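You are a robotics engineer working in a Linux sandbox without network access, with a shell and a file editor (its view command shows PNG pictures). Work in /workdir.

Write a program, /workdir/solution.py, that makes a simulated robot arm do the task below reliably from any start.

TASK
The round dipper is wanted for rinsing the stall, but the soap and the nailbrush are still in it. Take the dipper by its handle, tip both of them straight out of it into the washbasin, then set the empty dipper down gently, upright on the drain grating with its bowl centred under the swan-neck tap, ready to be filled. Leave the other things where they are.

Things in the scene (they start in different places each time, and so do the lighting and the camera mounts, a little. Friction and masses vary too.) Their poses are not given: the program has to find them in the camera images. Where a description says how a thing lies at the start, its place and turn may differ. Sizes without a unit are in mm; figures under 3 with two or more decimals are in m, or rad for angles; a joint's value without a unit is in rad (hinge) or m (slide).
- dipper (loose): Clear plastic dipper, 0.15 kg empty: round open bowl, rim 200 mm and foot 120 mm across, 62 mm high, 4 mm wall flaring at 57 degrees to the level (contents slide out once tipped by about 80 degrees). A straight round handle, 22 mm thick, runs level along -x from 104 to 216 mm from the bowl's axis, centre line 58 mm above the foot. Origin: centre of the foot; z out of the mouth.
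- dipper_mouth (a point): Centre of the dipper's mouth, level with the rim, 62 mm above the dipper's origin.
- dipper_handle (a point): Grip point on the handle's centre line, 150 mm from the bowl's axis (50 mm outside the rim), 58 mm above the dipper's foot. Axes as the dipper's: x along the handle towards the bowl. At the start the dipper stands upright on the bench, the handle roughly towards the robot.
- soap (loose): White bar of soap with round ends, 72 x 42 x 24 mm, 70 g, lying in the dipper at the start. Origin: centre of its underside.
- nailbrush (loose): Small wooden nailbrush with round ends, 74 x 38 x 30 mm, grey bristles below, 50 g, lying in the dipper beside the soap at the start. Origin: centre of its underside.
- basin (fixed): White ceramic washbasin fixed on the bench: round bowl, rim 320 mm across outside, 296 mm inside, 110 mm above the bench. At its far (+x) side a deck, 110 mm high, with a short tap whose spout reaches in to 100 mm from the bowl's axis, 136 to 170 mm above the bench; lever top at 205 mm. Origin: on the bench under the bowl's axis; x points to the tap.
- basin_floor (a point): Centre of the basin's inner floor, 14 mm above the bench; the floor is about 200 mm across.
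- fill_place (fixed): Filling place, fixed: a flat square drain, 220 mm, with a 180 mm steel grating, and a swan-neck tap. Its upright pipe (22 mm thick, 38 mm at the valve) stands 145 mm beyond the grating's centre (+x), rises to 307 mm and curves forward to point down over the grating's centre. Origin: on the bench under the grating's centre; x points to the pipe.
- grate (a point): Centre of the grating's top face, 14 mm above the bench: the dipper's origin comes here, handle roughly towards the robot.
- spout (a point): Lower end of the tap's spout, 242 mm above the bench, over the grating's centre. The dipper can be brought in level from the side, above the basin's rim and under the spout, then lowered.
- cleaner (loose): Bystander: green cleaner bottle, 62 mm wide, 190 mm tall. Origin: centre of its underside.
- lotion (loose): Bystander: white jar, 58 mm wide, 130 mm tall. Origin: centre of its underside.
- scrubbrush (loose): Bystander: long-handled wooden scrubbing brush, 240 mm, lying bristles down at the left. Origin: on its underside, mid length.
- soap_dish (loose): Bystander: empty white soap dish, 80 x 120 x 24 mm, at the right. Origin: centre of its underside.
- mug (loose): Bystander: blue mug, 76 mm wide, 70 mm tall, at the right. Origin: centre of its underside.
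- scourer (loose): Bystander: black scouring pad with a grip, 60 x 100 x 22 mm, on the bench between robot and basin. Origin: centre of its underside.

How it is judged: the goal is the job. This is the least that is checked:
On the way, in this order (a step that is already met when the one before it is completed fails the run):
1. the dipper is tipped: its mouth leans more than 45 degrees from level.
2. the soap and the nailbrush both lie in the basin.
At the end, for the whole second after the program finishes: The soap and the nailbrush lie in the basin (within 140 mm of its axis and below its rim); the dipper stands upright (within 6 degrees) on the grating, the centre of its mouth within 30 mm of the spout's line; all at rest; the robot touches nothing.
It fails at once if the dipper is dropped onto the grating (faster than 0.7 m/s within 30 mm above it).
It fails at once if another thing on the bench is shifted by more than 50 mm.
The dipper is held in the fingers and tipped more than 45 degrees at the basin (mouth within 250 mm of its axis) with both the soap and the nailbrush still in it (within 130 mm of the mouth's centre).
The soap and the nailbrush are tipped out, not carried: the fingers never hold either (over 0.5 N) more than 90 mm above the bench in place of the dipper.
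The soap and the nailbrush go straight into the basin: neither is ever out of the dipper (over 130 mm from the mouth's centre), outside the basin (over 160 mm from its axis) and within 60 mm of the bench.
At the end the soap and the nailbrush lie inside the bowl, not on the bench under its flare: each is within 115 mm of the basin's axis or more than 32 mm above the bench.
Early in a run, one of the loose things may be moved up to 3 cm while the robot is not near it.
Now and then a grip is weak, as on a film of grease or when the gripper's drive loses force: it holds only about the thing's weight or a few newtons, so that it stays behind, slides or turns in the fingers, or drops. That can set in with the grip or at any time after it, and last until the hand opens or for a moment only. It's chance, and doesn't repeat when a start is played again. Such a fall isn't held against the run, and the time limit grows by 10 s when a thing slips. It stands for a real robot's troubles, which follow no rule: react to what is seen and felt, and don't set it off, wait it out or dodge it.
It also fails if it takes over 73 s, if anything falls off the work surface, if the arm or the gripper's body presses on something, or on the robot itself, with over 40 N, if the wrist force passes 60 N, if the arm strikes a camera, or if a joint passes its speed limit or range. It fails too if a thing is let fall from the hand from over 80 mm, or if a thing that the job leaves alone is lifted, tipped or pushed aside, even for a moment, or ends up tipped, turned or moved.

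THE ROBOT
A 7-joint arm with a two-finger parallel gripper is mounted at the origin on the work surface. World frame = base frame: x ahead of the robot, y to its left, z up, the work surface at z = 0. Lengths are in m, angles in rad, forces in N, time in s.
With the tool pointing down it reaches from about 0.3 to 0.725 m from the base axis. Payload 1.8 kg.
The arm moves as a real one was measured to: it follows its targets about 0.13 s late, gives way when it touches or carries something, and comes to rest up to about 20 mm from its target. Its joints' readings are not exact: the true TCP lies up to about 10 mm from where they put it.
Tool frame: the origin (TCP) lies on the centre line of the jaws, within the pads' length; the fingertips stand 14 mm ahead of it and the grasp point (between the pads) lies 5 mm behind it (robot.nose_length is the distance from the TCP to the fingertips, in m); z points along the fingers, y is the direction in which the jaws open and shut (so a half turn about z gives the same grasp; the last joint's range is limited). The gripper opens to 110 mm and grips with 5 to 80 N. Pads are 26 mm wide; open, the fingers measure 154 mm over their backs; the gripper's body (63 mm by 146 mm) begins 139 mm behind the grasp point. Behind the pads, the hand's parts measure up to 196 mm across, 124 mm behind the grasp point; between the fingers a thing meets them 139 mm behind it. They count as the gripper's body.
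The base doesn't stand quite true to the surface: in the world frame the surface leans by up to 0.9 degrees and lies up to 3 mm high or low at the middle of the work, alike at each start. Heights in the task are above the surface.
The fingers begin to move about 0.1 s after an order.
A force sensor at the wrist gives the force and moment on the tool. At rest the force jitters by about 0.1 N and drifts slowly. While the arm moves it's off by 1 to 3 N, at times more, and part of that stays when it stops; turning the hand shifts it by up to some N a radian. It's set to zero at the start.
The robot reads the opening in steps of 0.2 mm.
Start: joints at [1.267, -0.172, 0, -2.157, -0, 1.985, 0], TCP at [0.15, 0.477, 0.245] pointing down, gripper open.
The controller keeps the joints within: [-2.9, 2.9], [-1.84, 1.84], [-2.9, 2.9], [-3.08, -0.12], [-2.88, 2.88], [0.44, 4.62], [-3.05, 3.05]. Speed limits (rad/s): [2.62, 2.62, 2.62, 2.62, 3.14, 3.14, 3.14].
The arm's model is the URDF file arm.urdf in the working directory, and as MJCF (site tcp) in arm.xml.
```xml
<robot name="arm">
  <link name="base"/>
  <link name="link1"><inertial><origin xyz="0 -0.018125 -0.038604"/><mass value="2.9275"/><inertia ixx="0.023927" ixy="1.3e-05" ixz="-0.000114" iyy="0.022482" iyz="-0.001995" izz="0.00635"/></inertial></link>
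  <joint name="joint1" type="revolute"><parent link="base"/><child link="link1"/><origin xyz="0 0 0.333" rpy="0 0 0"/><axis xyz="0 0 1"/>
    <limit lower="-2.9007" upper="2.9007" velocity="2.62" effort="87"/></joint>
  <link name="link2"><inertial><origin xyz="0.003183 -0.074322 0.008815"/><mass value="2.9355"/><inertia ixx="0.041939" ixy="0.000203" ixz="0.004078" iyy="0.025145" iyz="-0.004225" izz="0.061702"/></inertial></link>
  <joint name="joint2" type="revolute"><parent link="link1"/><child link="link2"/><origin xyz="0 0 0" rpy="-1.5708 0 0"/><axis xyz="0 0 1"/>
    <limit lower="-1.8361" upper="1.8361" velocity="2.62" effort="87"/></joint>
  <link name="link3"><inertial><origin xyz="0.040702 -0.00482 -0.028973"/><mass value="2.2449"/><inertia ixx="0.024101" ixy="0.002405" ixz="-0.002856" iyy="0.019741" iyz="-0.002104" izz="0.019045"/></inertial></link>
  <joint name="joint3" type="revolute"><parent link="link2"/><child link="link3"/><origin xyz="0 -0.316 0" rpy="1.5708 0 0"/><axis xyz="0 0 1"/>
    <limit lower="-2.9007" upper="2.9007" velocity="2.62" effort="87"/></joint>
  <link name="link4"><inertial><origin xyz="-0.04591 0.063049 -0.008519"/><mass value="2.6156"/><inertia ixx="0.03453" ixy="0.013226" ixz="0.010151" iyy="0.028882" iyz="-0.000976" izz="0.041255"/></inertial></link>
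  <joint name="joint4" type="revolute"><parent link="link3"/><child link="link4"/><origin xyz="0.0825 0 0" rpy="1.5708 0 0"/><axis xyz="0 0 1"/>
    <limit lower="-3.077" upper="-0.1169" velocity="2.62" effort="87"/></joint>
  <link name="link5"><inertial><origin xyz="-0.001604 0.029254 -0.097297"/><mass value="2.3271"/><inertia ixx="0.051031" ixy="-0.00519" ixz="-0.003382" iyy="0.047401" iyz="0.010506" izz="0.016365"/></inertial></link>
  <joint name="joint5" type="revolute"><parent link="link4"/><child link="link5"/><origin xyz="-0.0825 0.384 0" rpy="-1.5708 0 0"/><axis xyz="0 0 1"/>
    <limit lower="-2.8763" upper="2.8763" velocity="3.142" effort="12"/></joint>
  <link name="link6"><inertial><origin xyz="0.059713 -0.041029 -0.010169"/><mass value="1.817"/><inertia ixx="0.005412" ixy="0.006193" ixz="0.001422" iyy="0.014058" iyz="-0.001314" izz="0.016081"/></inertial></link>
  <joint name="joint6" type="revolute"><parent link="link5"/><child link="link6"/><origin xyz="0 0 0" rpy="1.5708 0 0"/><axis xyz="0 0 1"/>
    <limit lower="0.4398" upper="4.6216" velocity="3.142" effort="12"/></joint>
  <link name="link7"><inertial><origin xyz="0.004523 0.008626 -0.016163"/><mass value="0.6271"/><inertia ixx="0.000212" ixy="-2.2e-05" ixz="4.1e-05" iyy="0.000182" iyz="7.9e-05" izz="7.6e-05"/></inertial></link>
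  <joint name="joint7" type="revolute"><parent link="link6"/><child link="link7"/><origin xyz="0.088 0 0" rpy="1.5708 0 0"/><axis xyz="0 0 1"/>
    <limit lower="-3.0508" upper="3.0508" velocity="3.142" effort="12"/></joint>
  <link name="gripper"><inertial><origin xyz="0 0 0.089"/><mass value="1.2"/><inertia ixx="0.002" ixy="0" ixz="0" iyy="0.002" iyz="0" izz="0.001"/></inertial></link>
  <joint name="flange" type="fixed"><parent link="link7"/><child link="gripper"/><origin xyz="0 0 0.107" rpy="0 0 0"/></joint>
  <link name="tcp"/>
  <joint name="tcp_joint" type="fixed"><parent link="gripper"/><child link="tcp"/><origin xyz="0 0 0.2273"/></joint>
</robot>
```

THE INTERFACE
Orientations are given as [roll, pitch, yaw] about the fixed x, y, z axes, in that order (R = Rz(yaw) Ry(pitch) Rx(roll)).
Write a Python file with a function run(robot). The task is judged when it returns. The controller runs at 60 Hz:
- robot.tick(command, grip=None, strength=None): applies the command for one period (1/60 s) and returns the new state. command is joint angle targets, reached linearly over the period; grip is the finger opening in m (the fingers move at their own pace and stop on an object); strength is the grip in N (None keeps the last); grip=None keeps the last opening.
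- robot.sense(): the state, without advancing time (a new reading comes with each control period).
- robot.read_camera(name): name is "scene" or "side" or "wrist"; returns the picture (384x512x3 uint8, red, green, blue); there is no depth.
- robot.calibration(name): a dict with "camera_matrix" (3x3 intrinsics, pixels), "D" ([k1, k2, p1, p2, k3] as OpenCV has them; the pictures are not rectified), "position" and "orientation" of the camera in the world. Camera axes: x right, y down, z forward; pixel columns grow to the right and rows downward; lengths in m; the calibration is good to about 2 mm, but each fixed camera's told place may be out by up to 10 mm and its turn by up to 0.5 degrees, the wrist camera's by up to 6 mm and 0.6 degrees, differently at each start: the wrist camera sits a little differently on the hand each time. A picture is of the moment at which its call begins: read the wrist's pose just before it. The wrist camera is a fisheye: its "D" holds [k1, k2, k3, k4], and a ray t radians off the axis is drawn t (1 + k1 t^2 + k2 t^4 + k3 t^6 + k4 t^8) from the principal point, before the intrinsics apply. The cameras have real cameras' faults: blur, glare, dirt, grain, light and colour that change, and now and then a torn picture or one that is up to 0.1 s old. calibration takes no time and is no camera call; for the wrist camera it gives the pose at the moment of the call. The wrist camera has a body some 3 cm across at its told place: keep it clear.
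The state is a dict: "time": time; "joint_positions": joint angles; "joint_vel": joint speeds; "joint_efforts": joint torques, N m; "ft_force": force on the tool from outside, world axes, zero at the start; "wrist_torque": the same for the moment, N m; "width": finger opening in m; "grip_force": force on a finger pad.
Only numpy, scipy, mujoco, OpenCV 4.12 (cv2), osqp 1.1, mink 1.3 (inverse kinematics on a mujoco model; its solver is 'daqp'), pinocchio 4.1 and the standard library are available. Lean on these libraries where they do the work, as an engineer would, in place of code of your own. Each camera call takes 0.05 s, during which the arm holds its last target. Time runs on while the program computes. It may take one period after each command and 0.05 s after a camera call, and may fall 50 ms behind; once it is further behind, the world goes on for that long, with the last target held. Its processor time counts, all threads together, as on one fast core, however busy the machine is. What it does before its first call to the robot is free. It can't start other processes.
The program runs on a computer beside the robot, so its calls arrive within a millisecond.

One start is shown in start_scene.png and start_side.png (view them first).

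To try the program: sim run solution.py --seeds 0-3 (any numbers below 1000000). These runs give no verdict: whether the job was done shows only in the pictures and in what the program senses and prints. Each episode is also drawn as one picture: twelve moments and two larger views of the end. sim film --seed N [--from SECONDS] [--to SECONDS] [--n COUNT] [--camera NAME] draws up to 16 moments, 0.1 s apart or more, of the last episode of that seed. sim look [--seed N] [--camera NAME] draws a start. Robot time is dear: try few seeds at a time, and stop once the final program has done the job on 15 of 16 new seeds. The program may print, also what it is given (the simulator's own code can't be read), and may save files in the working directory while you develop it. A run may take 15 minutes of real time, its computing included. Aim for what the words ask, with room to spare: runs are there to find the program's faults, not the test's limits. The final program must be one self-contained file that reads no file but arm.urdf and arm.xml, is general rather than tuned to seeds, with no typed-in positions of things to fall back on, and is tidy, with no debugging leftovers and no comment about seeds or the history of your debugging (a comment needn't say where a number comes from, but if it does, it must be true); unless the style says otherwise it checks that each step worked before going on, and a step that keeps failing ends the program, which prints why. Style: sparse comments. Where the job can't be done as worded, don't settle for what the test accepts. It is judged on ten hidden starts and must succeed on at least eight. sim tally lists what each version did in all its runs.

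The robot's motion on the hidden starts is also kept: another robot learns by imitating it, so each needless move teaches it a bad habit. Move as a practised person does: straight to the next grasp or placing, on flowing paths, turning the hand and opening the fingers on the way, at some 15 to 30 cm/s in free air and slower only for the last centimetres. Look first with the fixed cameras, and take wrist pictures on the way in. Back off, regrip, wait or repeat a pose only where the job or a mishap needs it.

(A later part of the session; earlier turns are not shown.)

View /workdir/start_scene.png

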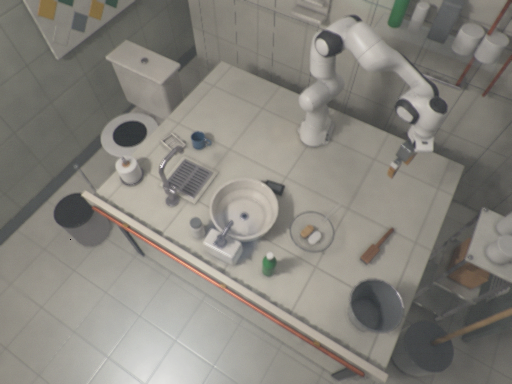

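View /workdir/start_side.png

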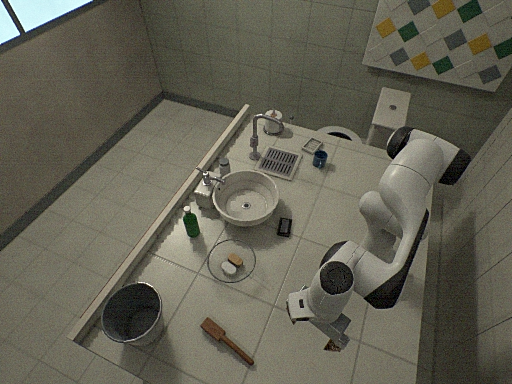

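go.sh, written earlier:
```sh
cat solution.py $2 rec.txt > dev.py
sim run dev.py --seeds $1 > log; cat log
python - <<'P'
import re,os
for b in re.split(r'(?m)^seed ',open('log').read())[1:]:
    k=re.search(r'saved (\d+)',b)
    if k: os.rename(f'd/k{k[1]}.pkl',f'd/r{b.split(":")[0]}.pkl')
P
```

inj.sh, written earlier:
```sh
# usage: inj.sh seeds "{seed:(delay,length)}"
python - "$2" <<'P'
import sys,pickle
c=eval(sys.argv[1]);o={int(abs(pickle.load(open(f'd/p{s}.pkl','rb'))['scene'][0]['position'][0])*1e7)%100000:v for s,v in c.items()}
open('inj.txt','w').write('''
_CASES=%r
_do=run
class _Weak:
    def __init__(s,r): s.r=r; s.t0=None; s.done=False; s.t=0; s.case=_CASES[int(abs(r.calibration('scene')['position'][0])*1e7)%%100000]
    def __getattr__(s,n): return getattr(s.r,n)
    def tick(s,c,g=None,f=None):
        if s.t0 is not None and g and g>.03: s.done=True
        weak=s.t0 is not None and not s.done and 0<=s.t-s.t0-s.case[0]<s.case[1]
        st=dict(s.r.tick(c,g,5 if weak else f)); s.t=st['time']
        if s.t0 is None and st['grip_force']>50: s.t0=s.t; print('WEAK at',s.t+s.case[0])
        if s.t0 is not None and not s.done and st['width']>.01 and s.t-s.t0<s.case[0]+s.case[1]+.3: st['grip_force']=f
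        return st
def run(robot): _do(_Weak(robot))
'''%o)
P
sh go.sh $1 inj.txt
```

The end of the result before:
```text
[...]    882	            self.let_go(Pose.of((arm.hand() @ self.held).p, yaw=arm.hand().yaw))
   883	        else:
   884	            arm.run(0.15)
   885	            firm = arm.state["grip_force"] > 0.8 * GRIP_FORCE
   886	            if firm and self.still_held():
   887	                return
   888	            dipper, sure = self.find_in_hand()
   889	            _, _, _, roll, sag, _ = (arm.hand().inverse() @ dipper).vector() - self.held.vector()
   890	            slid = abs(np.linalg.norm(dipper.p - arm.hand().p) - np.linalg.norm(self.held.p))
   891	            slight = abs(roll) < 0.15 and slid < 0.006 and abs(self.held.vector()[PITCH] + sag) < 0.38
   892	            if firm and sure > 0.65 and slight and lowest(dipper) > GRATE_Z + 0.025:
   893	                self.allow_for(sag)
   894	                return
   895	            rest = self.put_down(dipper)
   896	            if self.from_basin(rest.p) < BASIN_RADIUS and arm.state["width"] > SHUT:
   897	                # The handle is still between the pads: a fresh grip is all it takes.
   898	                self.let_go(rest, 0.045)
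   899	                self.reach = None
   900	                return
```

```bash
cd /workdir && sed -n 1,480p solution.py
```

```bash
cd /workdir && sed -n 480,960p solution.py; cat inj.sh inj.txt go.sh
```

```text
"""Tip the soap and nailbrush out of the dipper into the basin, then stand the dipper under the tap."""
from collections import deque
from typing import NamedTuple

import cv2
import mink
import mujoco
import numpy as np
from scipy.optimize import least_squares
from scipy.spatial.transform import Rotation

cv2.setNumThreads(1)
MODEL = mujoco.MjModel.from_xml_path("arm.xml")
DT = 1 / 60
SPEED, TURN_SPEED, RAMP = 0.28, 1.3, 0.55

# How the arm follows its targets, fitted to recorded moves: springs and dampers at the joints and at the tool.
JOINT_SPRING, JOINT_DAMPER = np.diag([38, 45, 45, 17, 46, 55, 38]), np.diag([4.5, 7.5, 4.5, 4.5, 3.9, 6.0, 3.3])
TOOL_SPRING, TOOL_DAMPER = np.diag([360] * 3 + [35] * 3), np.diag([28] * 3 + [4] * 3)
JOINT_FRICTION = np.array([1.0, 1.7, 1.2, 0.7, 1.9, 1.0, 1.2])
ARM_LAG = 0.045

RIM_RADIUS, FOOT_RADIUS, HANDLE_RADIUS = 0.0995, 0.060, 0.011
RIM_Z, HANDLE_Z = 0.062, 0.058
BASIN_RADIUS, BASIN_Z, BASIN_FLOOR = 0.154, 0.110, 0.014
GRATE_Z, SLOT_PITCH = 0.014, 0.018

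GRIP_REACH, GRIP_DEPTH, GRIP_FORCE = 0.145, 0.010, 70
OPENING, SHUT = 0.070, 0.006
CARRY_Z, POUR_Z = 0.216, 0.190
POUR_ROLL, POUR_PITCH = np.radians(105), np.radians(17)
# The hand frame is the dipper's frame at the grip point; the fingers lean back to keep the camera off the tap.
TOOL = Rotation.from_euler("xyz", [180, -6, 0], degrees=True).as_matrix()

X, Y, Z, ROLL, PITCH, YAW = range(6)
UP = np.eye(6)[Z]
RIM_ANGLES = np.radians(np.arange(0, 360, 7.5))
# Next to the handle the rim hardly shifts in the wrist picture, whatever the held dipper does.
RIM_SIDES = np.cos(RIM_ANGLES) > -0.75
HANDLE_YAWS = np.radians(np.arange(-60, 60.1, 0.5))
TOO_DARK = np.log(8 + 4)
RES = 0.004
BENCH_X, BENCH_Y = np.arange(0.15, 0.95, RES), np.arange(-0.75, 0.75, RES)


class Failure(Exception):
    """The job can't go on."""


class Slip(Exception):
    """The dipper is not firmly in the fingers."""


class Pose(NamedTuple):
    p: np.ndarray
    R: np.ndarray

    @classmethod
    def of(cls, xyz, roll=0.0, pitch=0.0, yaw=0.0):
        return cls(np.array(xyz, float), Rotation.from_euler("xyz", [roll, pitch, yaw]).as_matrix())

    def __matmul__(self, other):
        return Pose(self.apply(other.p), self.R @ other.R)

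    def apply(self, points):
        return self.p + np.asarray(points) @ self.R.T

    def inverse(self):
        return Pose(-self.R.T @ self.p, self.R.T)

    def vector(self):
        return np.r_[self.p, Rotation.from_matrix(self.R).as_euler("xyz")]

    @property
    def yaw(self):
        return np.arctan2(self.R[1, 0], self.R[0, 0])

    @property
    def tilt(self):
        return np.arccos(np.clip(self.R[2, 2], -1, 1))


def blur(image, sigma):
    return cv2.GaussianBlur(image, (0, 0), sigma)


def circle(angles, radius=1.0):
    return radius * np.stack([np.cos(angles), np.sin(angles), np.zeros_like(angles)], -1)


# ---------------------------------------------------------------- seeing

class View:
    """A picture and the camera pose it was taken from."""

    def __init__(self, robot, name, steady=False):
        cal = robot.calibration(name)
        self.K, self.D = cal["camera_matrix"].tolist(), cal["D"].tolist()
        self.pose = Pose.of(cal["position"], *cal["orientation"])
        self.close = name == "wrist"
        self.rgb = robot.read_camera(name)
        if steady:
            a, b = robot.read_camera(name), robot.read_camera(name)
            self.rgb = np.maximum(np.minimum(a, b), np.minimum(np.maximum(a, b), self.rgb))
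        self.grey = np.log(cv2.cvtColor(self.rgb.astype(np.float32), cv2.COLOR_RGB2GRAY) + 8)

    def project(self, points):
        local = self.pose.inverse().apply(points.reshape(-1, 3)).T.astype(np.float32)
        x, y = (local[:2] / np.maximum(local[2], 1e-3)).reshape(2, *points.shape[:-1])
        r2 = np.minimum(x * x + y * y + 1e-12, 2.0)
        D, K = self.D, self.K
        if self.close:
            t = np.arctan(np.sqrt(r2))
            t2 = np.minimum(t * t, 0.6)
            f = t * (1 + t2 * (D[0] + t2 * (D[1] + t2 * (D[2] + t2 * D[3])))) / np.sqrt(r2)
            u, v = x * f, y * f
        else:
            f = 1 + r2 * (D[0] + r2 * (D[1] + r2 * D[4]))
            u = x * f + 2 * D[2] * x * y + D[3] * (r2 + 2 * x * x)
            v = y * f + 2 * D[3] * x * y + D[2] * (r2 + 2 * y * y)
        return K[0][0] * u + K[0][2], K[1][1] * v + K[1][2]

    def sample(self, points, image=None):
        """Picture values at a 2-D array of world points, and which of them are in sight."""
        u, v = self.project(points)
        rows, columns = self.grey.shape
        values = cv2.remap(self.grey if image is None else image, u, v, cv2.INTER_LINEAR,
                           borderMode=cv2.BORDER_REPLICATE)
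        return values, (u > 1) & (u < columns - 2) & (v > 1) & (v < rows - 2)

    def plan(self, frame, xs, ys, image=None):
        """The picture redrawn on a frame's xy plane."""
        return self.sample(frame.p + xs[:, None, None] * frame.R[:, 0] + ys[:, None] * frame.R[:, 1], image)


def ridges(image, sigma, faint=0.02):
    """Dark thin lines, as the cosine and sine of twice their normal's angle to the picture's first axis."""
    g = blur(image, sigma)
    xx, yy, xy = (cv2.Sobel(g, -1, a, b, scale=0.25 * sigma ** 2) for a, b in ((0, 2), (2, 0), (1, 1)))
    weight = (xx + yy > 0) / (np.hypot(xx - yy, 2 * xy) + faint)
    return weight * (xx - yy), weight * 2 * xy


def correlate(image, kernel):
    return cv2.filter2D(image, -1, kernel, borderType=cv2.BORDER_CONSTANT)


def ring_map(plan, seen, radius, dark):
    cos, sin = ridges(plan if dark else -plan, 1.0)
    n = int(radius / RES) + 3
    x, y = np.mgrid[-n:n + 1, -n:n + 1]
    band = np.exp(-(np.hypot(x, y) - radius / RES) ** 2)
    band /= band.sum()
    angle = 2 * np.arctan2(y, x)
    return correlate(cos * seen, band * np.cos(angle)) + correlate(sin * seen, band * np.sin(angle))


def grate_maps(plan, seen, yaws, res):
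    """For each yaw, how well two columns of nine slots in a square frame match at each place."""
    fine = plan - blur(plan, 0.006 / res)
    fine *= seen / np.sqrt(blur(fine * fine, 0.012 / res) + 0.01 ** 2)
    edges = seen * np.tanh(abs(cv2.Sobel(blur(plan, 0.002 / res), -1, 0, 1)) / (60 * res))
    n = int(0.13 / res)
    i, j = np.mgrid[-n:n + 1, -n:n + 1] * res
    maps = []
    for yaw in yaws:
        x, y = abs(i * np.cos(yaw) + j * np.sin(yaw)), abs(j * np.cos(yaw) - i * np.sin(yaw))
        columns = np.clip((0.033 - abs(y - 0.043)) / res + 0.5, 0, 1)
        rows = -np.cos(2 * np.pi * x / SLOT_PITCH) * (x < 4.5 * SLOT_PITCH)
        slots = rows * (1.5 * columns - 0.5) * (y < 0.105) / abs(rows * columns).sum()
        frame = sum(np.exp(-((x - half) / 0.004) ** 2) * (y < half) for half in (0.09, 0.11))
        maps.append(correlate(fine, slots) + correlate(edges, 0.5 * frame / frame.sum()))
    return np.array(maps)


def peak(scores):
    return np.unravel_index(scores.argmax(), scores.shape)


def ring_near(view, guess, radius, dark, reach):
    grid = np.arange(-radius - reach - 0.012, radius + reach + 0.013, RES)
    scores = ring_map(*view.plan(Pose.of(guess), grid, grid), radius, dark)
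    scores *= np.hypot(grid[:, None], grid) < reach
    i, j = peak(scores)
    return guess + np.array([grid[i], grid[j], 0]), scores[i, j]


def crossing(view, plane, points):
    """How far from a plane's origin the lines of sight to the points cross it."""
    local = plane.inverse()
    eye, ends = local.apply(view.pose.p), local.apply(points)
    return np.linalg.norm(eye + (ends - eye) * (eye[2] / (eye[2] - ends[..., 2:])), axis=-1)


def grate_near(view, guess, yaws, reach, res=0.003):
    grid = np.arange(-0.125 - reach, 0.125 + reach, res)
    scores = grate_maps(*view.plan(Pose.of(guess), grid, grid), yaws, res) * (np.hypot(grid[:, None], grid) < reach)
    k, i, j = peak(scores)
    return Pose.of(guess + np.array([grid[i], grid[j], 0]), yaw=yaws[k]), scores[k, i, j]


def handle_scores(view, dipper, turns):
    """How much a bar that is paler inside both its edges shows along each direction from the mouth."""
    inner, outer = ([0.0072, 0.0078], [0.0098, 0.0103]) if view.close else ([0.001, 0.0045], [0.0098, 0.0128])
    across = np.r_[inner, outer]
    x, y = np.meshgrid(-np.arange(0.116, 0.211, 0.002), np.r_[across, -across], indexing="ij")
    cos, sin = np.cos(turns)[:, None, None], np.sin(turns)[:, None, None]
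    points = np.stack(np.broadcast_arrays(x * cos - y * sin, x * sin + y * cos, HANDLE_Z - RIM_Z), -1)
    strips, seen = view.sample(dipper.apply(points.reshape(len(turns), -1, 3)))
    strips = strips.reshape(len(turns), -1, 4, 2, 2, 2).mean((2, 5))
    steps = (strips[..., 0] - strips[..., 1]).min(2)
    return np.maximum(np.tanh(steps / (0.008 if view.close else 0.015)), -0.3).mean(1) * seen.mean(1)


def fit_rim(view, guess, slack, pivot=(0, 0, 0), width=0.012):
    """Fit the dipper's pose to its dark rim. slack: expected shift (x, y, z) and turn (x, y) about the pivot.

    Returns the pose and the share of the rim in sight that was found there (nan if too little is in sight)."""
    offsets = np.arange(-width - 0.006, width + 0.0061, 0.001)
    spokes = circle(np.radians(np.arange(0, 360, 5.0)))
    points = guess.apply(spokes[:, None] * (RIM_RADIUS + offsets)[:, None])
    profiles, seen = view.sample(points)
    profiles = cv2.blur(profiles, (4, 1), anchor=(2, 0))
    dip = np.minimum(profiles[:, :-12], profiles[:, 12:]) - profiles[:, 6:-6]
    marks = points[np.arange(len(points)), 6 + dip.argmax(1)][seen.all(1) & (profiles.max(1) > TOO_DARK)]
    if len(marks) < 12:
        return guess, np.nan

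    def moved(x):
        shift = x * slack
        R = Rotation.from_rotvec([*shift[3:], 0]).as_matrix()
        return guess @ Pose(pivot + shift[:3] - R @ pivot, R)

    def misses(x):
        return crossing(view, moved(x), marks) - RIM_RADIUS

    x = np.zeros(5)
    for scale in (0.004, 0.001):
        def residuals(x):
            m = misses(x) / scale
            return np.r_[m / np.sqrt(1 + m * m), 0.5 * x]
        x = least_squares(residuals, x, method="lm", ftol=1e-3, max_nfev=60).x
    return moved(x), np.mean(abs(misses(x)) < 0.002)


def rim_scores(view, centres, axes, weights=1.0, spread=0.0):
    """How well a dark rim shows for many poses of the mouth at once; spread widens the match."""
    sigma, size = (3.0, 15) if view.close else (1.0, 5)
    darkness = cv2.morphologyEx(blur(view.grey, sigma / 2), cv2.MORPH_BLACKHAT, np.ones((size, size), np.uint8))
    field = np.dstack(ridges(view.grey, sigma, 0.005)) * np.tanh(darkness / (0.2 if view.close else 0.1))[..., None]
    if spread:
        wide = spread * view.K[0][0] / np.linalg.norm(centres.mean(0) - view.pose.p)
        field = blur(field, wide) * np.float32(np.hypot(1, wide / sigma))
    points = centres[:, None] + circle(RIM_ANGLES, RIM_RADIUS) @ axes.transpose(0, 2, 1)
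    found, seen = view.sample(points, field)
    du, dv = (np.roll(a, 1, 1) - np.roll(a, -1, 1) for a in view.project(points))
    along = (found[..., 0] * (du * du - dv * dv) - found[..., 1] * 2 * du * dv) / (du * du + dv * dv + 1e-6)
    # Seen edge-on, a rim would match any straight line.
    sight = centres - view.pose.p
    facing = abs(np.sum(sight * axes[..., 2], 1)) / np.linalg.norm(sight, axis=1)
    counted = seen * weights
    mean = (np.clip(along / 0.7, -0.3, 1) * counted).sum(1) / np.maximum(counted.sum(1), 0.25 * np.mean(weights) * len(RIM_ANGLES))
    return mean * np.minimum(facing / 0.3, 1)


def turned_in_hand(view, hand, held, pitches, rolls, shifts):
    """Scores for a held dipper that has pivoted between the pads, rolled or shifted, and the best such pose."""
    pitch, roll, k = (a.ravel() for a in np.meshgrid(pitches, rolls, range(len(shifts)), indexing="ij"))
    pivots = Rotation.from_euler("y", pitch[:, None]).as_matrix()
    centres = hand.apply(np.einsum("nij,nj->ni", pivots, held.p + shifts[k]))
    axes = hand.R @ pivots @ held.R @ Rotation.from_euler("x", roll[:, None]).as_matrix()
    scores = rim_scores(view, centres, axes, np.where(RIM_SIDES, 1.0, 0.15))
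    return scores.reshape(len(pitches), len(rolls), -1), Pose(centres[scores.argmax()], axes[scores.argmax()])


def search_rim(views, around, rng):
    """The pose of a rim lying anyhow near a place, by refining the best of many guesses against all views."""
    centres = np.c_[around[:2] + rng.normal(0, 0.06, (15000, 2)), rng.uniform(0.05, 0.15, 15000)]
    normals = rng.normal([0, 0, 1], [0.35, 0.35, 0], (15000, 3))
    for spread in (0.012, 0.012, 0.008, 0.006, 0.004, 0.003, 0.002):
        normals /= np.linalg.norm(normals, axis=1, keepdims=True)
        forward = np.cross([0, 1, 0], normals)
        forward /= np.linalg.norm(forward, axis=1, keepdims=True)
        axes = np.stack([forward, np.cross(normals, forward), normals], -1)
        scores = sum(rim_scores(v, centres, axes, spread=spread if v.close else max(spread, 0.008)) for v in views)
        # The basin's floor is a ring of the same size, but lower.
        order = np.argsort(5 * (centres[:, Z] < 0.045) - scores)
        best = Pose(centres[order[0]], axes[order[0]])
        keep = np.repeat(order[:200], 12)
        noise = rng.normal(0, 0.7 * spread, (2, len(keep), 3)) * (np.arange(len(keep)) % 12 > 0)[:, None]
        centres, normals = centres[keep] + noise[0], normals[keep] + noise[1] / RIM_RADIUS
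    return best


def slot_pieces(view, grate, dipper, rows):
    """Centres of six pieces of each row of slots, whether each can be seen, and whether it shows as a slot."""
    x, y = (a.ravel() for a in np.meshgrid(np.multiply(rows, SLOT_PITCH), [-0.064, -0.043, -0.022, 0.022, 0.043, 0.064]))

    def grey(x, y, half):
        values, seen = view.sample(grate.apply(np.c_[x, y, 0 * x])[:, None] + np.linspace(-half, half, 9)[:, None] * grate.R[:, 1])
        return np.where(seen.all(1), values.mean(1), np.nan)

    before, slot, after = (grey(x + k * SLOT_PITCH / 2, y, 0.007) for k in (-1, 0, 1))
    bar, margin = grey(x, 0 * y, 0.003), grey(x, 0.083 * np.sign(y), 0.003)
    around = np.min([before, after, bar + (margin - bar) * abs(y) / 0.083], 0)
    centres = grate.apply(np.c_[x, y, 0 * x])
    seen = (around > TOO_DARK) & (slot < np.log(240)) & (abs(crossing(view, dipper, centres) - RIM_RADIUS) > 0.008)
    return centres, seen, around - slot > 0.08


def grate_through(view, guess, dipper):
    """The grating seen through the held dipper, or None. Its nearest slot tells which row is which."""
    grate, score = grate_near(view, guess.p, guess.yaw + np.radians([-2, 0, 2]), 0.026)
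    if score < 0.5:
        return None

    def votes(row):
        _, seen, slot = slot_pieces(view, grate, dipper, [row])
        return np.sum(seen & slot) - np.sum(seen & ~slot)

    rows = 1 if votes(-4) < 0 else -1 if votes(-5) > 0 else 0
    return grate @ Pose.of([rows * SLOT_PITCH, 0, 0])


def hidden_slots(view, grate, dipper):
    """How many pieces of the grating's slots are hidden by something on the dipper's clear floor."""
    centres, seen, slot = slot_pieces(view, grate, dipper, range(-4, 5))
    behind = crossing(view, dipper @ Pose.of([0, 0, 0.025 - RIM_Z]), centres) < FOOT_RADIUS
    return np.sum(seen & behind & ~slot)


def survey(views):
    """The basin's centre, the poses of the grating and the dipper's mouth, and the handle's score at each yaw."""
    def plans(z, colour=False):
        return [v.plan(Pose.of([0, 0, z]), BENCH_X, BENCH_Y, v.rgb if colour else None) for v in views]

    def agreed(name, maps, z, least):
        # Each camera is out by a centimetre or so, so their peaks need not coincide.
        total = blur(sum(cv2.dilate(m, np.ones((9, 9), np.uint8)) for m in maps), 1.0) / len(maps)
        i, j = peak(total)
        if total[i, j] < least:
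            raise Failure(f"the {name} is not to be seen")
        return np.array([BENCH_X[i], BENCH_Y[j], z])

    near = agreed("basin", [ring_map(*p, BASIN_RADIUS, False) for p in plans(BASIN_Z)], BASIN_Z, 0.25)
    basin = np.mean([ring_near(v, near, BASIN_RADIUS, False, 0.035)[0] for v in views], 0)

    yaws = np.radians(np.arange(-15, 16, 3))
    near = agreed("grating", [grate_maps(*p, yaws[1::2], RES).max(0) for p in plans(GRATE_Z)], GRATE_Z, 0.45)
    poses, scores = zip(*(grate_near(v, near, yaws, 0.04) for v in views))
    grate = Pose.of(np.mean([g.p for g in poses], 0), yaw=poses[np.argmax(scores)].yaw)

    rims = [ring_map(*p, RIM_RADIUS, True) for p in plans(RIM_Z)]
    for rim, (rgb, _) in zip(rims, plans(0.03, colour=True)):
        # The wooden nailbrush tells the dipper from other round things.
        rgb = blur(rgb.astype(np.float32), 1.5) + 8
        warmth = np.log(rgb[..., 0] / rgb[..., 2])
        warmth = cv2.dilate(warmth - cv2.blur(warmth, (61, 61)), np.ones((21, 21), np.uint8))
        rim *= np.clip(warmth / 0.2, 0.3, 1)
    near = agreed("dipper", rims, RIM_Z, 0.25)
    mouths = [ring_near(v, near, RIM_RADIUS, True, 0.035)[0] for v in views]
    handle = sum(handle_scores(v, Pose.of(m), HANDLE_YAWS) for v, m in zip(views, mouths))
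    return basin, grate, Pose.of(np.mean(mouths, 0), yaw=HANDLE_YAWS[handle.argmax()]), handle


def mouth_near(view, guess, reach, least):
    """The mouth of an upright dipper in a wrist picture, with the world's axes, or None."""
    steps = np.arange(-reach, reach + 0.001, 0.004)
    centres = guess + np.stack(np.meshgrid(steps, steps, [-0.01, 0, 0.01]), -1).reshape(-1, 3)
    scores = rim_scores(view, centres, np.tile(np.eye(3), (len(centres), 1, 1)))
    best = Pose.of(centres[scores.argmax()])
    mouth, share = fit_rim(view, best, [0.004, 0.004, 0.008, 0, 0], width=0.006)

    return None if scores.max() < least else mouth if share > 0.6 else best


def lying_dipper(views, rim, yaw, basin):
    """Complete a rim's pose with its handle, which was last at the given yaw. Also returns how sure that is."""
    turns = np.radians(np.arange(-90, 90, 0.5))
    roll, pitch, _ = (Pose.of(rim.p, yaw=yaw).inverse() @ rim).vector()[3:]
    inside = np.linalg.norm((rim.p - basin)[:2]) < 0.1

    def on_rim(yaw):
        """Where a handle lying at this yaw rests on the basin's rim."""
        off, back = (rim.p - basin) * [1, 1, 0], -circle(yaw)
        along = np.sqrt((off @ back) ** 2 + BASIN_RADIUS ** 2 - off @ off) - off @ back
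        return basin + off + along * back + [0, 0, HANDLE_RADIUS]

    def pitch_to(point):
        return np.arctan2(point[Z] + RIM_Z - HANDLE_Z - rim.p[Z], np.linalg.norm((point - rim.p)[:2]))

    # One picture tells the rim's tilt poorly; in the basin, the handle lying across the basin's rim tells it well.
    frames = [Pose.of(rim.p, 0, (pitch_to(on_rim(yaw)) if inside else pitch) + k, yaw) for k in (-0.08, 0, 0.08, 0.16)]
    scores = np.array([sum(handle_scores(v, f, turns) * (2 if v.close else 1) for v in views) for f in frames])
    k, i = peak(scores - 0.4 * abs(turns))
    _, _, _, _, pitch, yaw = (frames[k] @ Pose.of([0, 0, 0], yaw=turns[i])).vector()
    if inside:
        pitch = max(pitch, pitch_to(on_rim(yaw)))
    guess = Pose.of(rim.p, roll, pitch, yaw)
    dipper, share = fit_rim(views[-1], guess, [0.008, 0.005, 0.001, 0.1, 0.1], pivot=(-0.13, 0, 0), width=0.016)
    return dipper, share > 0.55 and scores[k, i] > 0.6


def lowest(dipper):
    outline = circle(np.linspace(0, 2 * np.pi, 24))
    return dipper.apply(np.r_[RIM_RADIUS * outline, FOOT_RADIUS * outline - [0, 0, RIM_Z]])[:, Z].min()


# ---------------------------------------------------------------- moving

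def progress(t, span):
    """Share of a stroke done at time t: smooth ramps with a steady speed between them."""
    ramp = min(RAMP, span / 2)

    def rise(t):
        u = min(max(t, 0), ramp)
        return (u - ramp / np.pi * np.sin(np.pi * u / ramp)) / 2 + max(t - ramp, 0)

    return (rise(t) - rise(t - span + ramp)) / (span - ramp)


def duration(step):
    distance, angle = np.linalg.norm(step[:3]), np.linalg.norm(step[3:])
    return max(min(RAMP, 0.4 + 1.5 * distance) + distance / SPEED, 0.4 + angle / TURN_SPEED)


class Arm:
    """Moves the hand frame (x, y, z, roll, pitch, yaw) along a sum of overlapping strokes."""

    def __init__(self, robot):
        self.robot, self.state = robot, robot.sense()
        self.ik = mink.Configuration(MODEL, self.state["joint_positions"])
        self.fk = mujoco.MjData(MODEL)
        self.reach = mink.FrameTask("tcp", "site", 1.0, 0.3, lm_damping=1e-3)
        self.posture = mink.PostureTask(MODEL, 1e-3 * np.array([1, 1, 10, 1, 1, 1, 1]))
        self.posture.set_target(np.array([0, 0, 0, -2.2, 0, 2.2, 0]))
        self.limits = [mink.ConfigurationLimit(MODEL, min_distance_from_limits=0.08),
                       mink.VelocityLimit(MODEL, {f"joint{i + 1}": 1.9 for i in range(7)})]
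        self.start, self.strokes, self.clock = self.hand().vector(), [], 0.0
        self.sent = deque([(self.state["time"], self.ik.q.copy())], maxlen=20)
        self.speeds, self.accelerations, self.solved = np.zeros(7), np.zeros(7), 0.0
        self.trim, self.free = np.zeros(7), True
        self.opening, self.force = None, GRIP_FORCE

    def hand(self):
        self.fk.qpos[:] = self.state["joint_positions"]
        mujoco.mj_kinematics(MODEL, self.fk)
        R = self.fk.site("tcp").xmat.reshape(3, 3)
        return Pose(self.fk.site("tcp").xpos - GRIP_DEPTH * R[:, 2], R @ TOOL.T)

    def goal(self):
        return self.start + sum(step for step, _, _ in self.strokes)

    def target(self):
        return self.start + sum(step * progress(self.clock - t0, span) for step, t0, span in self.strokes)

    def left(self):
        return max([0] + [t0 + span - self.clock for _, t0, span in self.strokes])

    def stroke(self, to, span, after=0.0, axes=range(6)):
        step = np.zeros(6)
        step[list(axes)] = (to - self.goal())[list(axes)]
        self.strokes.append((step, self.clock + after, span))

    def sweep(self, to, after=0.0, bow=0.0):
        """A level move that keeps to the robot's side of the taps and bottles. Returns its duration."""
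        here = self.goal()
        span = duration((to - here) * [1, 1, 0, 0, 0, 1])
        middle = to.copy()
        middle[X] = (min(here[X], to[X]) if bow else (here[X] + to[X]) / 2) - bow
        self.stroke(middle, 0.7 * span, after, [X])
        self.stroke(to, 0.7 * span, after + 0.3 * span, [X])
        self.stroke(to, span, after, [Y, YAW])
        return span

    def halt(self):
        self.start, self.strokes = self.target(), []

    def lead(self):
        """How far the joint targets must run ahead for the arm to keep to the path."""
```

```text
        """How far the joint targets must run ahead for the arm to keep to the path."""
        self.fk.qpos[:] = self.ik.q
        mujoco.mj_forward(MODEL, self.fk)
        J, inertia = np.zeros((6, 7)), np.zeros(7)
        mujoco.mj_jacSite(MODEL, self.fk, J[:3], J[3:], MODEL.site("tcp").id)
        mujoco.mj_mulM(MODEL, self.fk, inertia, self.accelerations)
        torque = (JOINT_DAMPER + J.T @ TOOL_DAMPER @ J) @ self.speeds + inertia
        torque += 0.8 * JOINT_FRICTION * np.tanh(self.speeds / 0.04)
        return np.linalg.solve(JOINT_SPRING + J.T @ TOOL_SPRING @ J, torque)

    def step(self, periods=1):
        self.clock += periods * DT
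        dt, self.solved = self.clock - self.solved, self.clock
        target = self.target()
        R = Pose.of(target[:3], *target[3:]).R @ TOOL
        self.reach.set_target(mink.SE3.from_rotation_and_translation(
            mink.SO3.from_matrix(R), target[:3] + GRIP_DEPTH * R[:, 2]))
        speeds = mink.solve_ik(self.ik, [self.reach, self.posture], dt, "daqp", 1e-5, limits=self.limits)
        self.ik.integrate_inplace(speeds, dt)
        change = np.clip((speeds - self.speeds) / (dt + 0.015), -6, 6)
        self.speeds += change * dt
        self.accelerations += (change - self.accelerations) * dt / (dt + 0.03)
        command = np.clip(self.ik.q + self.lead() + self.trim, *(MODEL.jnt_range + [0.03, -0.03]).T)
        self.state = self.robot.tick(command, self.opening, self.force)
        self.sent.append((self.state["time"], self.ik.q.copy()))
        if self.free:
            # The arm sags and sticks: integrate its error against the targets it should have reached by now.
            times, angles = zip(*self.sent)
            due = [np.interp(self.state["time"] - ARM_LAG, times, q) for q in np.transpose(angles)]
            self.trim = np.clip(self.trim + 2.0 * DT * (due - self.state["joint_positions"]), -0.05, 0.05)

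    def run(self, seconds=None):
        for _ in range(round((self.left() if seconds is None else seconds) / DT)):
            self.step()

    def look(self):
        """A wrist picture on the move: the target held meanwhile is the one due half way through."""
        self.step(2)
        view = View(self.robot, "wrist")
        self.clock += 2 * DT
        return view

    def load(self):
        """Upward force, and nose-down moment about the jaws' axis."""
        return np.array([self.state["ft_force"][2], self.hand().R[:, 1] @ self.state["wrist_torque"]])


# ---------------------------------------------------------------- the job

class Job:
    def __init__(self, robot):
        self.robot = robot
        self.basin, self.grate, self.dipper, self.handle = self.first_look()
        self.side = np.sign(self.basin[Y] - self.grate.p[Y])
        self.home, self.bench = self.dipper, 0.0  # where the dipper stood, and the bench's height seen there
        self.arm = Arm(robot)
        self.reach = self.approach  # how to get to the handle next; None if the fingers are round it
        self.held = None  # the dipper's pose in the hand frame
        self.sideways = 0.0  # how far off the jaws' middle the wrist camera sees a held dipper
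        self.basin_refined, self.emptied, self.leftovers, self.pours = False, False, False, 0
        self.looked, self.moments, self.sags = 0.0, deque(maxlen=12), deque(maxlen=3)

    def fixed_views(self):
        return [View(self.robot, name, steady=True) for name in ("scene", "side")]

    def first_look(self):
        for tries_left in (2, 1, 0):
            try:
                return survey(self.fixed_views())
            except Failure:
                if not tries_left:
                    raise

    def say(self, text):
        print(f"{self.arm.state['time']:5.1f} s  {text}")

    def from_basin(self, point):
        return np.linalg.norm((point - self.basin)[:2])

    def from_grate(self, point):
        return np.linalg.norm((point - self.grate.p)[:2])

    # -- taking hold

    def grip_pose(self):
        """The hand's pose on the handle, clear of the basin's rim if the handle lies across it."""
        def point(reach):
            return self.dipper.apply([-reach, 0, HANDLE_Z - RIM_Z])

        reaches = sorted(np.arange(0.125, 0.201, 0.005), key=lambda r: abs(r - GRIP_REACH))
        clear = [r for r in reaches if abs(self.from_basin(point(r)) - BASIN_RADIUS) > 0.028]
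        _, _, _, roll, pitch, yaw = self.dipper.vector()
        return np.r_[point((clear or reaches)[0]), np.clip(0.5 * roll, -0.4, 0.4), np.clip(pitch, -0.1, 0.6), yaw]

    def approach(self):
        arm = self.arm
        arm.opening = OPENING
        grip = self.grip_pose()
        span = arm.sweep(grip)
        arm.stroke(grip, span, axes=[ROLL, PITCH])
        arm.stroke(grip, 1.6, max(span - 0.55, 0), [Z])
        arm.run(span - 0.3)
        seen, handle = [], 0.3 * self.handle
        for _ in range(5):
            view = arm.look()
            mouth = mouth_near(view, self.dipper.p, 0.024 if len(seen) > 1 else 0.052, 0.55)
            if mouth is not None:
                seen.append(mouth.p)
                handle += handle_scores(view, mouth, HANDLE_YAWS)
                x, y, z = np.median(seen, 0)
                self.dipper = Pose.of([x, y, np.clip(z, RIM_Z - 0.012, RIM_Z + 0.012)], yaw=HANDLE_YAWS[handle.argmax()])
                arm.stroke(self.grip_pose(), 0.55)
            if len(seen) == 3:
                break
            arm.run(0.1)
        if not seen:
            arm.halt()
            raise Slip("the dipper is not where it was seen")
        self.home, self.bench = self.dipper, 0.8 * (self.dipper.p[Z] - RIM_Z)
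        arm.run()

    def reach_again(self):
        """Go to the handle after a mishap, without backing off if it is still between the fingers."""
        arm, grip = self.arm, self.grip_pose()
        off = arm.hand().inverse().apply(grip[:3])
        if abs(off[Y]) > 0.018 or abs(off[X]) > 0.06 or abs(grip[YAW] - arm.goal()[YAW]) > 0.4:
            above = grip + 0.06 * UP
            above[Z] = max(above[Z], arm.goal()[Z])
            if above[Z] > arm.goal()[Z] + 0.005:
                arm.stroke(above, 0.6, axes=[Z])
                arm.run(0.45)
            arm.stroke(above, duration(above - arm.goal()))
            arm.run(arm.left() - 0.2)
        arm.stroke(grip, duration(grip - arm.goal()) + 0.2)
        loads = arm.load()
        while arm.left() > 0 and arm.load()[0] - loads[0] < 10:
            arm.step()
        arm.halt()

    def close(self):
        arm = self.arm
        arm.opening, arm.force = 0.0, GRIP_FORCE
        arm.run(0.15)
        arm.free = False
        for _ in range(35):
            arm.step()
            if arm.state["grip_force"] > 0.8 * GRIP_FORCE:
                break
        arm.run(0.05)
        if not SHUT < arm.state["width"] < 0.026:
            raise Slip(f"the fingers closed to {1000 * arm.state['width']:.0f} mm, not on the handle")
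        if arm.state["grip_force"] < 0.5 * GRIP_FORCE:
            raise Slip("the fingers have no force")
        view, hand = arm.look(), arm.hand()
        # The pads line the handle up with the jaws.
        if self.dipper.tilt < 0.02:
            x, _, z = hand.inverse().apply(self.dipper.p)
            expected = Pose.of(hand.apply([x, 0, z]), yaw=hand.yaw)
            dipper, share = fit_rim(view, expected, [0.01, 0.01, 0.008, 0, 0], width=0.02)
            self.sideways = hand.inverse().apply(dipper.p)[Y]
        else:
            square = Pose.of([GRIP_REACH, self.sideways, RIM_Z - HANDLE_Z])
            _, expected = turned_in_hand(view, hand, square, np.radians(np.arange(-20, 21, 2)),
                                         np.radians(np.arange(-48, 49, 4)), np.outer(np.arange(-8, 21), [0.003, 0, 0]))
            dipper, share = fit_rim(view, expected, [0.002, 0.001, 0.002, 0.05, 0.03],
                                    pivot=expected.inverse().apply(hand.p), width=0.006)
        self.held = hand.inverse() @ (dipper if share > 0.5 else expected)
        self.looked, arm.free = arm.clock, True
        self.sags.clear()

    # -- carrying

    def check_hold(self):
        """Look whether the rim is still where it was in the hand. Returns the picture and the dipper's pose."""
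        pitches, rolls = np.radians(np.arange(-14, 70, 1.5)), np.radians(np.arange(-42, 43, 6))
        for _ in range(2):
            view, hand = self.arm.look(), self.arm.hand()
            self.looked = self.arm.clock
            # Rolled onto its side, the dipper bends the fingers by a few millimetres.
            sways = -hand.R[Z, Y] * np.array([[0, 0.001, 0], [0, 0.0045, 0]])
            scores, _ = turned_in_hand(view, hand, self.held, pitches, rolls, sways)
            by_pitch = scores[:, abs(rolls) < 0.16].max((1, 2)) * (abs(pitches - 0.03) < 0.17)
            unmoved, best = by_pitch.max(), scores.max()
            grey, seen = view.sample((hand @ self.held).apply(circle(RIM_ANGLES[None, RIM_SIDES], RIM_RADIUS - 0.008)))
            lit = np.sum(seen & (grey > TOO_DARK + 0.3)) / max(seen.sum(), 8)
            if best > max(unmoved + 0.28, 0.6):
                break
            if best < max(unmoved + 0.22, 0.4) and unmoved >= 0.24 * lit - 0.02:
                self.sags.append(pitches[by_pitch.argmax()] if unmoved > 0.6 else 0.0)
                if len(self.sags) == 3 and (min(self.sags) > 0.11 or max(self.sags) < -0.07):
                    self.allow_for(np.median(self.sags))
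                dipper = hand @ self.held
                if dipper.tilt > POUR_ROLL - 0.15:
                    self.emptied = True
                return view, dipper
        raise Slip("the dipper has turned in the fingers")

    def allow_for(self, sag):
        self.say(f"allowing for a sag of {np.degrees(sag):.0f} degrees in the fingers")
        self.held = Pose.of([0, 0, 0], pitch=sag) @ self.held
        self.sags.clear()

    def carry(self, seconds):
        arm, end = self.arm, self.arm.clock + seconds
        while arm.clock < end - DT / 2:
            self.carry_step(end - arm.clock > 0.1)

    def carry_step(self, may_look):
        arm = self.arm
        arm.step()
        if arm.state["width"] < SHUT:
            raise Slip("the dipper has left the fingers")
        if arm.state["grip_force"] < 0.2 * GRIP_FORCE:
            raise Slip("the fingers have lost their force")
        self.moments.append(arm.load()[1])
        lighter = np.mean(list(self.moments)[-2:]) < np.median(self.moments) - 0.22
        if may_look and arm.clock - self.looked > (0.06 if lighter else 0.27):
            self.check_hold()

    def hand_for(self, xyz, roll=0.0, pitch=0.0, yaw=0.0):
        """The hand's pose that gives the dipper's mouth this pose above the bench."""
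        return (Pose.of(xyz, roll, pitch, yaw) @ self.held.inverse()).vector() + self.bench * UP

    def lift_and_sweep(self, to):
        arm = self.arm
        step = (to - arm.goal()) * [0, 0, 1, 1, 1, 0]
        span = duration(step) + 0.1
        overlap = 0.3 if self.from_basin(arm.hand().apply([GRIP_REACH, 0, 0])) < BASIN_RADIUS else 0.55
        arm.stroke(to, span, axes=[Z, ROLL, PITCH])
        distance = np.linalg.norm((to - arm.goal())[:2])
        arm.sweep(to, after=span - overlap if np.linalg.norm(step) > 0.03 else 0, bow=min(0.015, distance / 15))

    def over_basin(self, z, roll=0.0, pitch=0.0):
        # A dipper that droops in the fingers is levelled only as far as the elbow can fold.
        droop = max(self.held.vector()[PITCH] - 0.1 - pitch, 0)
        # Short of the basin's tap, and past the middle because the things leave the rim moving sideways.
        mouth = [self.basin[X] - 0.036, self.basin[Y] - 0.035 * self.side, z + FOOT_RADIUS * droop]
        return self.hand_for(mouth, roll, pitch + droop, -0.15 * self.side)

    def pour(self):
        arm = self.arm
        self.lift_and_sweep(self.over_basin(CARRY_Z))
        self.carry(arm.left() - 0.5)
        view, _ = self.check_hold()
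        centre, score = ring_near(view, self.basin, BASIN_RADIUS, False, 0.025)
        if score > 0.15 and not self.basin_refined:
            # Only x, since a late picture is wrong along the move. The fixed cameras misplace the grating alike.
            shift = (centre - self.basin) * [0.8, 0, 0]
            self.basin, self.grate = self.basin + shift, Pose(self.grate.p + shift, self.grate.R)
            self.basin_refined = True
            arm.stroke(self.over_basin(CARRY_Z), 0.7)
        tipped = self.over_basin(POUR_Z, -self.side * POUR_ROLL, POUR_PITCH)
        arm.stroke(tipped, 2.3, axes=[X, Y, ROLL, PITCH, YAW])
        arm.stroke(tipped, 2.0, 0.3, [Z])
        self.carry(arm.left() + 0.2)
        if not self.emptied:
            raise Slip("the dipper did not tip far enough")
        self.pours += 1
        arm.stroke(self.over_basin(CARRY_Z), 1.8)
        self.carry(1.3)

    def over_grate(self, z, short):
        x, y, _ = self.grate.p
        return self.hand_for([x - short, y, z], yaw=0.6 * np.arctan2(y, x))

    def bring_to_tap(self):
        """Carry the dipper under the spout, find the grating through it, and see whether it is empty."""
        arm = self.arm
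        near = self.from_grate((arm.hand() @ self.held).p) < 0.07
        height = np.clip(arm.hand().p[Z], GRATE_Z + RIM_Z + 0.04, CARRY_Z) if near else CARRY_Z
        self.lift_and_sweep(self.over_grate(height, short=0.01))
        self.carry(arm.left() - 0.35)
        seen, hidden = [], []
        for _ in range(3):
            view, dipper = self.check_hold()
            grate = grate_through(view, self.grate, dipper)
            hidden.append(hidden_slots(view, grate or self.grate, dipper))
            if grate is not None:
                seen.append(grate.p)
            self.carry(0.04)
        if seen and not near:
            self.grate = Pose(np.median(seen, 0), self.grate.R)
        self.leftovers = min(hidden) >= 6
        if self.leftovers:
            self.emptied = self.pours >= 2
            self.say("something seems to be left in the dipper")

    def set_down(self):
        arm = self.arm
        rest = self.over_grate(GRATE_Z + RIM_Z, short=0.003)
        arm.stroke(rest, 0.55, axes=[X, Y, ROLL, PITCH, YAW])
        drop = arm.goal()[Z] - rest[Z]
        arm.stroke(rest + 0.028 * UP, 0.45 + 4.5 * drop, axes=[Z])
        arm.stroke(rest - 0.018 * UP, 1.75, 2.5 * drop, [Z])
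        loads = []
        while arm.left() > 0:
            height = arm.hand().p[Z] - rest[Z]
            self.carry_step(height > 0.03)
            loads.append(arm.load())
            force, moment = np.mean(loads[-3:], 0) - np.median(loads[:45], 0)
            if height < 0.025 and (moment < -0.22 or force > 4):
                break
            if force > 9:
                raise Slip("the dipper has met something above the grating")
        arm.halt()
        arm.free = False
        arm.run(0.08)
        self.let_go(arm.hand() @ self.held)
        arm.stroke(arm.goal() + [-0.01, 0, 0.08, 0, 0, 0], 0.85)
        arm.run()
        mouth = mouth_near(arm.look(), np.r_[self.dipper.p[:2], self.bench + GRATE_Z + RIM_Z], 0.024, 0.35)
        self.dipper = self.find_dipper() if mouth is None else Pose.of(mouth.p, yaw=self.dipper.yaw)

    def let_go(self, where, opening=OPENING - 0.01):
        arm = self.arm
        self.dipper, self.held = where, None
        arm.opening, arm.force = opening, GRIP_FORCE
        arm.run(0.3)
        arm.free = True

    def in_place(self):
        upright = abs(self.dipper.p[Z] - self.bench - GRATE_Z - RIM_Z) < 0.02
        return self.emptied and self.held is None and upright and self.from_grate(self.dipper.p) < 0.019

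    # -- mishaps

    def still_held(self):
        try:
            self.check_hold()
        except Slip:
            return False
        return True

    def find_in_hand(self):
        """The pose of a dipper that has pivoted, rolled or slid between the pads, and how sure that is."""
        view, hand = self.arm.look(), self.arm.hand()
        scores, dipper = turned_in_hand(view, hand, self.held, np.radians(np.arange(-20, 68, 2)),
                                        np.radians(np.arange(-72, 73, 6)), np.outer(np.arange(-1, 10), [0.004, 0, 0]))
        if scores.max() < 0.45:
            dipper = hand @ Pose.of([0, 0, 0], pitch=0.8) @ self.held  # most likely it hangs down
        return dipper, scores.max()

    def put_down(self, dipper):
        """Lower a dipper that hangs askew into the basin, or onto the grating or its old place."""
        arm, hand = self.arm, self.arm.hand()
        reach = np.clip(np.linalg.norm(dipper.p - hand.p), 0.14, 0.2)
        if self.from_basin(dipper.p) < BASIN_RADIUS:
            # With the handle across the rim and the fingers just outside it.
            on_rim = self.basin - BASIN_RADIUS * circle(hand.yaw) + [0, 0, self.bench + HANDLE_RADIUS]
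            rest = Pose.of(on_rim, pitch=0.25, yaw=hand.yaw) @ Pose.of([reach - 0.028, 0, RIM_Z - HANDLE_Z])
        elif self.side * (dipper.p[Y] - self.basin[Y]) < 0:
            rest = Pose.of(self.grate.p + [0, 0, self.bench + RIM_Z], yaw=hand.yaw)
        else:
            rest = self.home
        to = (rest @ Pose.of([-reach, 0, HANDLE_Z - RIM_Z])).vector()
        span = 1.3 * duration(to - arm.goal())
        arm.stroke(to, 0.8 * span, axes=[X, Y, ROLL, PITCH, YAW])
        arm.stroke(to, span + 0.2, axes=[Z])
        arm.free = False
        before = arm.state["ft_force"]
        while arm.left() > 0 and arm.state["width"] > SHUT:
            arm.step()
            push = np.linalg.norm(arm.state["ft_force"] - before)
            if push > 6 or arm.left() < 0.4:
                arm.force = 5  # lets the dipper settle between the pads
            if push > 20:
                break
        arm.halt()
        return rest

    def find_dipper(self):
        """The pose of the loose dipper near where it was last known, however it lies."""
        arm, last = self.arm, self.dipper
        for attempt in range(3):
            view, hand = arm.look(), arm.hand()
            if self.from_basin(last.p) > BASIN_RADIUS:
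                floor = GRATE_Z if self.from_grate(last.p) < 0.1 else 0
                mouth = mouth_near(view, np.r_[last.p[:2], self.bench + floor + RIM_Z], 0.06, 0.6)
                if mouth is not None:
                    handle = handle_scores(view, mouth, HANDLE_YAWS) - 0.6 * abs(HANDLE_YAWS - last.yaw)
                    if handle.max() > 0.2:
                        return Pose.of(mouth.p, yaw=HANDLE_YAWS[handle.argmax()])
            views = self.fixed_views() + [view]
            rim = search_rim(views, last.p, np.random.default_rng(attempt))
            dipper, sure = lying_dipper(views, rim, last.yaw, self.basin + self.bench * UP[:3])
            if sure:
                if lowest(dipper) < -0.03:
                    raise Failure("the dipper lies upside down")
                return dipper
            # Look again from higher up, over the best guess.
            above = np.r_[dipper.p[:2] - 0.13 * circle(hand.yaw)[:2], 0.22 + 0.02 * attempt, 0, 0, hand.yaw]
            above[X] = np.clip(above[X], 0.3, max(hand.p[X], self.grate.p[X] - 0.13))
            self.lift_and_sweep(above)
            arm.run()
        raise Failure("the dipper can't be found again")

    def recover(self):
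        arm = self.arm
        arm.halt()
        if self.held is None:
            self.let_go(self.dipper)
        elif arm.state["width"] < SHUT:
            self.let_go(Pose.of((arm.hand() @ self.held).p, yaw=arm.hand().yaw))
        else:
            arm.run(0.15)
            firm = arm.state["grip_force"] > 0.8 * GRIP_FORCE
            if firm and self.still_held():
                return
            dipper, sure = self.find_in_hand()
            _, _, _, roll, sag, _ = (arm.hand().inverse() @ dipper).vector() - self.held.vector()
            slid = abs(np.linalg.norm(dipper.p - arm.hand().p) - np.linalg.norm(self.held.p))
            slight = abs(roll) < 0.15 and slid < 0.006 and abs(self.held.vector()[PITCH] + sag) < 0.38
            if firm and sure > 0.65 and slight and lowest(dipper) > GRATE_Z + 0.025:
                self.allow_for(sag)
                return
            rest = self.put_down(dipper)
            if self.from_basin(rest.p) < BASIN_RADIUS and arm.state["width"] > SHUT:
                # The handle is still between the pads: a fresh grip is all it takes.
                self.let_go(rest, 0.045)
                self.reach = None
                return
            self.let_go(rest)
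        self.dipper = self.find_dipper()

    def do(self):
        for _ in range(8):
            try:
                if self.held is None:
                    reach, self.reach = self.reach, self.reach_again
                    if reach:
                        reach()
                    self.close()
                if not self.emptied:
                    self.pour()
                self.bring_to_tap()
                if self.emptied:
                    self.set_down()
            except Slip as slip:
                self.say(slip)
                self.recover()
            if self.in_place():
                if self.arm.hand().p[Z] < self.dipper.p[Z] + 0.05:
                    self.arm.stroke(self.arm.goal() + 0.08 * UP, 0.85)
                    self.arm.run()
                if self.leftovers:
                    raise Failure("tipping twice has not emptied the dipper")
                self.say(f"done: the dipper stands {1000 * self.from_grate(self.dipper.p):.0f} mm from the grating's centre")
                return
        raise Failure("too many tries went wrong")


def run(robot):
    try:
        Job(robot).do()
    except Failure as failure:
        print(f"Stopped: {failure}.")
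# usage: inj.sh seeds "{seed:(delay,length)}"
python - "$2" <<'P'
import sys,pickle
c=eval(sys.argv[1]);o={int(abs(pickle.load(open(f'd/p{s}.pkl','rb'))['scene'][0]['position'][0])*1e7)%100000:v for s,v in c.items()}
open('inj.txt','w').write('''
_CASES=%r
_do=run
class _Weak:
    def __init__(s,r): s.r=r; s.t0=None; s.done=False; s.t=0; s.case=_CASES[int(abs(r.calibration('scene')['position'][0])*1e7)%%100000]
    def __getattr__(s,n): return getattr(s.r,n)
    def tick(s,c,g=None,f=None):
        if s.t0 is not None and g and g>.03: s.done=True
        weak=s.t0 is not None and not s.done and 0<=s.t-s.t0-s.case[0]<s.case[1]
        st=dict(s.r.tick(c,g,5 if weak else f)); s.t=st['time']
        if s.t0 is None and st['grip_force']>50: s.t0=s.t; print('WEAK at',s.t+s.case[0])
        if s.t0 is not None and not s.done and st['width']>.01 and s.t-s.t0<s.case[0]+s.case[1]+.3: st['grip_force']=f
        return st
def run(robot): _do(_Weak(robot))
'''%o)
P
sh go.sh $1 inj.txt

_CASES={82119: (3.3, 99), 85675: (4.6, 99), 24762: (5.6, 99)}
_do=run
class _Weak:
    def __init__(s,r): s.r=r; s.t0=None; s.done=False; s.t=0; s.case=_CASES[int(abs(r.calibration('scene')['position'][0])*1e7)%100000]
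    def __getattr__(s,n): return getattr(s.r,n)
    def tick(s,c,g=None,f=None):
        if s.t0 is not None and g and g>.03: s.done=True
        weak=s.t0 is not None and not s.done and 0<=s.t-s.t0-s.case[0]<s.case[1]
        st=dict(s.r.tick(c,g,5 if weak else f)); s.t=st['time']
        if s.t0 is None and st['grip_force']>50: s.t0=s.t; print('WEAK at',s.t+s.case[0])
        if s.t0 is not None and not s.done and st['width']>.01 and s.t-s.t0<s.case[0]+s.case[1]+.3: st['grip_force']=f
        return st
def run(robot): _do(_Weak(robot))
cat solution.py $2 rec.txt > dev.py
sim run dev.py --seeds $1 > log; cat log
python - <<'P'
import re,os
for b in re.split(r'(?m)^seed ',open('log').read())[1:]:
    k=re.search(r'saved (\d+)',b)
    if k: os.rename(f'd/k{k[1]}.pkl',f'd/r{b.split(":")[0]}.pkl')
P
```

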